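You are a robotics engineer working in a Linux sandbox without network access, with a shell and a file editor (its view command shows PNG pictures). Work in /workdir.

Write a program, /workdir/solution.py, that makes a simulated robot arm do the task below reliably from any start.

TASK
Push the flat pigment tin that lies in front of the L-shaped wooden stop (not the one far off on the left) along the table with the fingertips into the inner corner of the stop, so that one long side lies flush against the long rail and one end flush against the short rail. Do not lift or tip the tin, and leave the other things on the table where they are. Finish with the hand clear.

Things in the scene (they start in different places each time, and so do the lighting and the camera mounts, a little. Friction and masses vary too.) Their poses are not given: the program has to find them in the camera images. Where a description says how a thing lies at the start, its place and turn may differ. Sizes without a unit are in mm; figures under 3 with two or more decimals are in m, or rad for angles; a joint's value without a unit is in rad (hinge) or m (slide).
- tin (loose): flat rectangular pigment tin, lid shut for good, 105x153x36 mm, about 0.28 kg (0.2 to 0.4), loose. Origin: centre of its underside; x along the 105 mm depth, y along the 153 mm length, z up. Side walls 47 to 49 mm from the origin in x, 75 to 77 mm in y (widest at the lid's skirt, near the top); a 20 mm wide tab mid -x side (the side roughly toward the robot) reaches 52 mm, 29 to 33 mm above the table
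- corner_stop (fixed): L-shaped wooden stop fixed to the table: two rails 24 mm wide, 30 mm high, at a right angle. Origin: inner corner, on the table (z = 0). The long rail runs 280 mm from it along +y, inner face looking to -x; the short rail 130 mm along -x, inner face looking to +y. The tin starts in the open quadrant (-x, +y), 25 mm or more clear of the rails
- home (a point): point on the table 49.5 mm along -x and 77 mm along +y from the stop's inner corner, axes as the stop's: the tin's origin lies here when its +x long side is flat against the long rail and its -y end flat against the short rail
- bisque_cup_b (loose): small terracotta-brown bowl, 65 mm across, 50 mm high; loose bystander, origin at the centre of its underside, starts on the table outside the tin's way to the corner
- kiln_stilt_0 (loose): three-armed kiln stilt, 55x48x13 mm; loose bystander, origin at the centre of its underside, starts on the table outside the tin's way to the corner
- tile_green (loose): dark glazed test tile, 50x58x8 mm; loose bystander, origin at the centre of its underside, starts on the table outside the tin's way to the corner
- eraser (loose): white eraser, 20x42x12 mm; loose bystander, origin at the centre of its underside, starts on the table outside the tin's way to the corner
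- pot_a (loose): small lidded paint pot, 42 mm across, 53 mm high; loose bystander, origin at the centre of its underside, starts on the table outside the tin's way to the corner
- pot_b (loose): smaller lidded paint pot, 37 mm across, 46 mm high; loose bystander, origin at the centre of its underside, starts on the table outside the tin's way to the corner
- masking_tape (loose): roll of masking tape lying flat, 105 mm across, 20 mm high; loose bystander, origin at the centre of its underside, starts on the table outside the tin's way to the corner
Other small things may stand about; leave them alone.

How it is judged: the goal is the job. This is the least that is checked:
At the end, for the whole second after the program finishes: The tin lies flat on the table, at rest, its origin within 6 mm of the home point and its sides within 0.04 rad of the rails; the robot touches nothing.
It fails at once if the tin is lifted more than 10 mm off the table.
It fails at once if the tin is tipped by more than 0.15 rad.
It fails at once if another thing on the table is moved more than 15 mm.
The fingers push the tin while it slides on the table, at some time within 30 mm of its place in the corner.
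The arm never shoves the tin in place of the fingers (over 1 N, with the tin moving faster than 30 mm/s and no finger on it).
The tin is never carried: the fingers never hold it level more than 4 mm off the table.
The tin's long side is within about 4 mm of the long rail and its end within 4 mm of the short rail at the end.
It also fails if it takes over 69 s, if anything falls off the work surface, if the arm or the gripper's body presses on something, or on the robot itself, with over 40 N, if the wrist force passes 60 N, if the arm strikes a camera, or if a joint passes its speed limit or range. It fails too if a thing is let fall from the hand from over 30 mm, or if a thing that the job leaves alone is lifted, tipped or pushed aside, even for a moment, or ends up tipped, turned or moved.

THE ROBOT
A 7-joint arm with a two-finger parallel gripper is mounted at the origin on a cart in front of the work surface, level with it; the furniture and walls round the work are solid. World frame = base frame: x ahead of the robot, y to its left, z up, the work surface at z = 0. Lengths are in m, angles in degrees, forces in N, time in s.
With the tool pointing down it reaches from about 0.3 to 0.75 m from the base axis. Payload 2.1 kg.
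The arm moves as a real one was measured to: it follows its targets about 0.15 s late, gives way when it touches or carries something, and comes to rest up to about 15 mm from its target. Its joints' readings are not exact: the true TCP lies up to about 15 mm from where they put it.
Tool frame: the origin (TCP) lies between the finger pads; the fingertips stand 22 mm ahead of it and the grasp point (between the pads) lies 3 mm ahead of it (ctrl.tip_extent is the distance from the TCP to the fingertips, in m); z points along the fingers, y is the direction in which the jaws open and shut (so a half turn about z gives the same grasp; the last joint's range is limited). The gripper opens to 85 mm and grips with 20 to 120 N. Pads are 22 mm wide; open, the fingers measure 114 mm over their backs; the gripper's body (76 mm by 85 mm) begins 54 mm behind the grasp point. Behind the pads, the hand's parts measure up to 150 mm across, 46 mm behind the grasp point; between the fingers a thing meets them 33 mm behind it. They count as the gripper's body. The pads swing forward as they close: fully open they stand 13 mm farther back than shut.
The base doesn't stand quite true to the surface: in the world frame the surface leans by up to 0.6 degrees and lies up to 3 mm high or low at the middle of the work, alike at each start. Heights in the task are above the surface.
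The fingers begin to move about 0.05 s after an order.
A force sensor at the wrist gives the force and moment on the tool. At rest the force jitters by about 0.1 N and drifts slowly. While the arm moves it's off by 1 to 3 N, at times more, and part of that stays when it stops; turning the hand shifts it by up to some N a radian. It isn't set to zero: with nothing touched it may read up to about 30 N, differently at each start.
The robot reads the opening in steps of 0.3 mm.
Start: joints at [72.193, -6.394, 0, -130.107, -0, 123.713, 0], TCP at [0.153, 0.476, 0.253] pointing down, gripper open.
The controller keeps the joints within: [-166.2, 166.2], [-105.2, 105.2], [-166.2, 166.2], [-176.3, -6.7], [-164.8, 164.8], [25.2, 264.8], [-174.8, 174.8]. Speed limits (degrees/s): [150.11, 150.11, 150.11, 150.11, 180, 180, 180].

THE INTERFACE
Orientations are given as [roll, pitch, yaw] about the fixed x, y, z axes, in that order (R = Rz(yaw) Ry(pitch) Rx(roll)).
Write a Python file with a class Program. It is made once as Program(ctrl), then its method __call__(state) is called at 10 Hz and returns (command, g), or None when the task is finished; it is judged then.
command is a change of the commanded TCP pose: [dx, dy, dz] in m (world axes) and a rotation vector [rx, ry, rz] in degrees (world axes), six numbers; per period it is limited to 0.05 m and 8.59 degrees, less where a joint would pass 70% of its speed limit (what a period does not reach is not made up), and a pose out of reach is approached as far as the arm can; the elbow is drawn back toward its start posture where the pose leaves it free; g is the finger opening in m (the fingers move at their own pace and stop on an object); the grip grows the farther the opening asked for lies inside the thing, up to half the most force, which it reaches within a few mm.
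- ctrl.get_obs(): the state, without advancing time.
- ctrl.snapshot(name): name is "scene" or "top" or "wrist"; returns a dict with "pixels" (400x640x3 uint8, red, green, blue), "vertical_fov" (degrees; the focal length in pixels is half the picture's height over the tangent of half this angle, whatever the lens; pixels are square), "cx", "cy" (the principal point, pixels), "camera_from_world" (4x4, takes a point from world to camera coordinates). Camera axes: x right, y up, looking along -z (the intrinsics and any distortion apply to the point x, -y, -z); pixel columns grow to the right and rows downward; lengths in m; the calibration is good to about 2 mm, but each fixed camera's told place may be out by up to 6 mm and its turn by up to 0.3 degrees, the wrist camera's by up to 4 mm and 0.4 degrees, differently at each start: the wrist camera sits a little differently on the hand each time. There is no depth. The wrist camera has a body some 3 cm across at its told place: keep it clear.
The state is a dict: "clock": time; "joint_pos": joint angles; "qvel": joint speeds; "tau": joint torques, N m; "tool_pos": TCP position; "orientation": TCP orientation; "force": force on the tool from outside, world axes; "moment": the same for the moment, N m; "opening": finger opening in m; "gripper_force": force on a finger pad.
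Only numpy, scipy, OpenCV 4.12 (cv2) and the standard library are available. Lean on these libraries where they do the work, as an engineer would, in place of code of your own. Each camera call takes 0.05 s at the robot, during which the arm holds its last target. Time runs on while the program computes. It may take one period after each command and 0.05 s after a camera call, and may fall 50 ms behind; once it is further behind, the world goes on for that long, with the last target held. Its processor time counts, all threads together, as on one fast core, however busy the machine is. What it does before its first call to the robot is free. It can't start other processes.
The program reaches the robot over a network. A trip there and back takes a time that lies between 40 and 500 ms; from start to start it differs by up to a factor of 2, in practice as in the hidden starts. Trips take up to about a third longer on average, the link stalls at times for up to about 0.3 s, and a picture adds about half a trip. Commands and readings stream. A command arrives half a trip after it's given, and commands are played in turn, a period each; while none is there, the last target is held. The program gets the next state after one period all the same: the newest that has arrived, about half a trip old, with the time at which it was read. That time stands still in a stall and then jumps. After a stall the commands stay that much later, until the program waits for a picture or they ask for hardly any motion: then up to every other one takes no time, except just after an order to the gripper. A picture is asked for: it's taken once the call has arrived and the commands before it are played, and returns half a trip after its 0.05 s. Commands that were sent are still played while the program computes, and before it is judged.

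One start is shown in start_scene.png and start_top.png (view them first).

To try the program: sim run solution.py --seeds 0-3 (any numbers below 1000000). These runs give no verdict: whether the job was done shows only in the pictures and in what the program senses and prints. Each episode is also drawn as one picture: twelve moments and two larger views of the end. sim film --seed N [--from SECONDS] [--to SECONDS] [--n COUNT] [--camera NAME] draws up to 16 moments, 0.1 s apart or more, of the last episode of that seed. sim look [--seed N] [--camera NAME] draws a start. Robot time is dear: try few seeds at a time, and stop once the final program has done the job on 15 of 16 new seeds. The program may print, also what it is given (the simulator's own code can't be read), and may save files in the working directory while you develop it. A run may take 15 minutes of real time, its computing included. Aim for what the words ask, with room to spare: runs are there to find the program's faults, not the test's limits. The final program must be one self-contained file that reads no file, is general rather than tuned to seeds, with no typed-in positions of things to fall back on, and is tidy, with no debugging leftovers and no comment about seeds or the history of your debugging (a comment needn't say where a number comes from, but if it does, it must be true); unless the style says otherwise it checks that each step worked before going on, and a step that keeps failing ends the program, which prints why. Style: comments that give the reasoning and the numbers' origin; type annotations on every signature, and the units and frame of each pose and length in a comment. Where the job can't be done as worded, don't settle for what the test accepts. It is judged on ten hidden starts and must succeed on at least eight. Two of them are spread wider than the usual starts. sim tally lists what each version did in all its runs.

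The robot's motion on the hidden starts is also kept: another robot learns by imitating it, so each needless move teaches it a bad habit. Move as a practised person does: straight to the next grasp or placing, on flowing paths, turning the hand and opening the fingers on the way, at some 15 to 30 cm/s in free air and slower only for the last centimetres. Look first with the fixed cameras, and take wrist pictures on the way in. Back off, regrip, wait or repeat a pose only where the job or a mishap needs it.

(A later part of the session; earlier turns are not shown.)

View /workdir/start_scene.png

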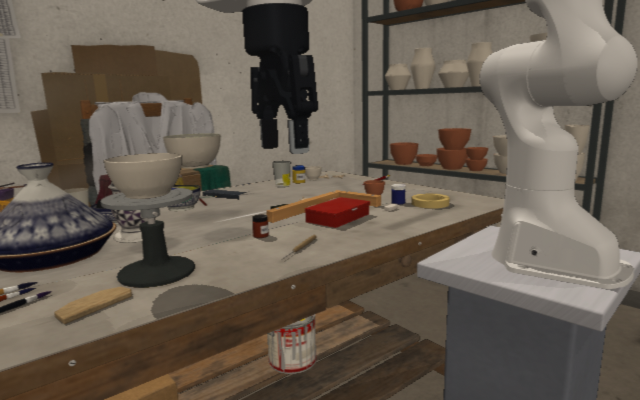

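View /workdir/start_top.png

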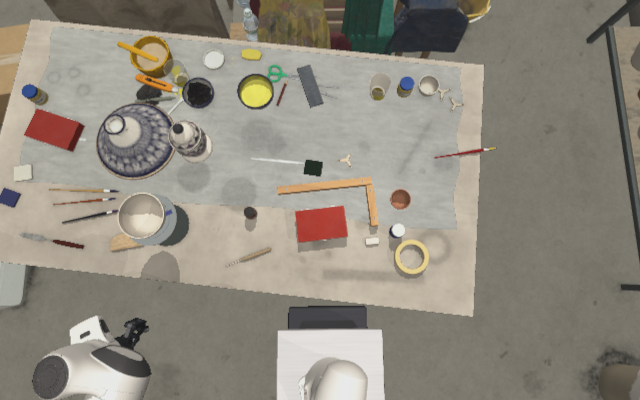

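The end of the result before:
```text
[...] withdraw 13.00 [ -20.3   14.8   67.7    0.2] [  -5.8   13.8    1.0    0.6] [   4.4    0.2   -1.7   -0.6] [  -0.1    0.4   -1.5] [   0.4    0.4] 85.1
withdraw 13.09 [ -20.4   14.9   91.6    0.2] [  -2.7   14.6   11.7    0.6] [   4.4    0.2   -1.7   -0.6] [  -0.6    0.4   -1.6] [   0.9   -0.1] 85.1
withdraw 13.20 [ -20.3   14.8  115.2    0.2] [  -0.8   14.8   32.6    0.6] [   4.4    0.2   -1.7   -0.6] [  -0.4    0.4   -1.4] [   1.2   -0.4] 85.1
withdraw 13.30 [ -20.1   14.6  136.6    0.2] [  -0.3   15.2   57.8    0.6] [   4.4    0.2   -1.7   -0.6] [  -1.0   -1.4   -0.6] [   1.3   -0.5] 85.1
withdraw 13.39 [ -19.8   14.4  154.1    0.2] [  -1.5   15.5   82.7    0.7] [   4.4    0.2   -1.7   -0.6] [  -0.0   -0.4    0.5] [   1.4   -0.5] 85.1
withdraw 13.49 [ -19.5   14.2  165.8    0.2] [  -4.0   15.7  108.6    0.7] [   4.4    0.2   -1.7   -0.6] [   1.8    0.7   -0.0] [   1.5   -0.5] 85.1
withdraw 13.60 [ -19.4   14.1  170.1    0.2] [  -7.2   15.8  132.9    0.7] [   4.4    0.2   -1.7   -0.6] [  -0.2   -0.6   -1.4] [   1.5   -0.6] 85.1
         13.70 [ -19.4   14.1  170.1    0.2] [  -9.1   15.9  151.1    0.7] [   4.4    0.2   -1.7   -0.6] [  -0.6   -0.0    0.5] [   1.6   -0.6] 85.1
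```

View /workdir/pics/film_12_3.png

```bash
cd /workdir; f=$(sim film --seed 3 --from 4.2 --to 8.7 --n 16 --camera wrist | grep -o '/workdir.*png'); cp $f m.png
```

View /workdir/m.png

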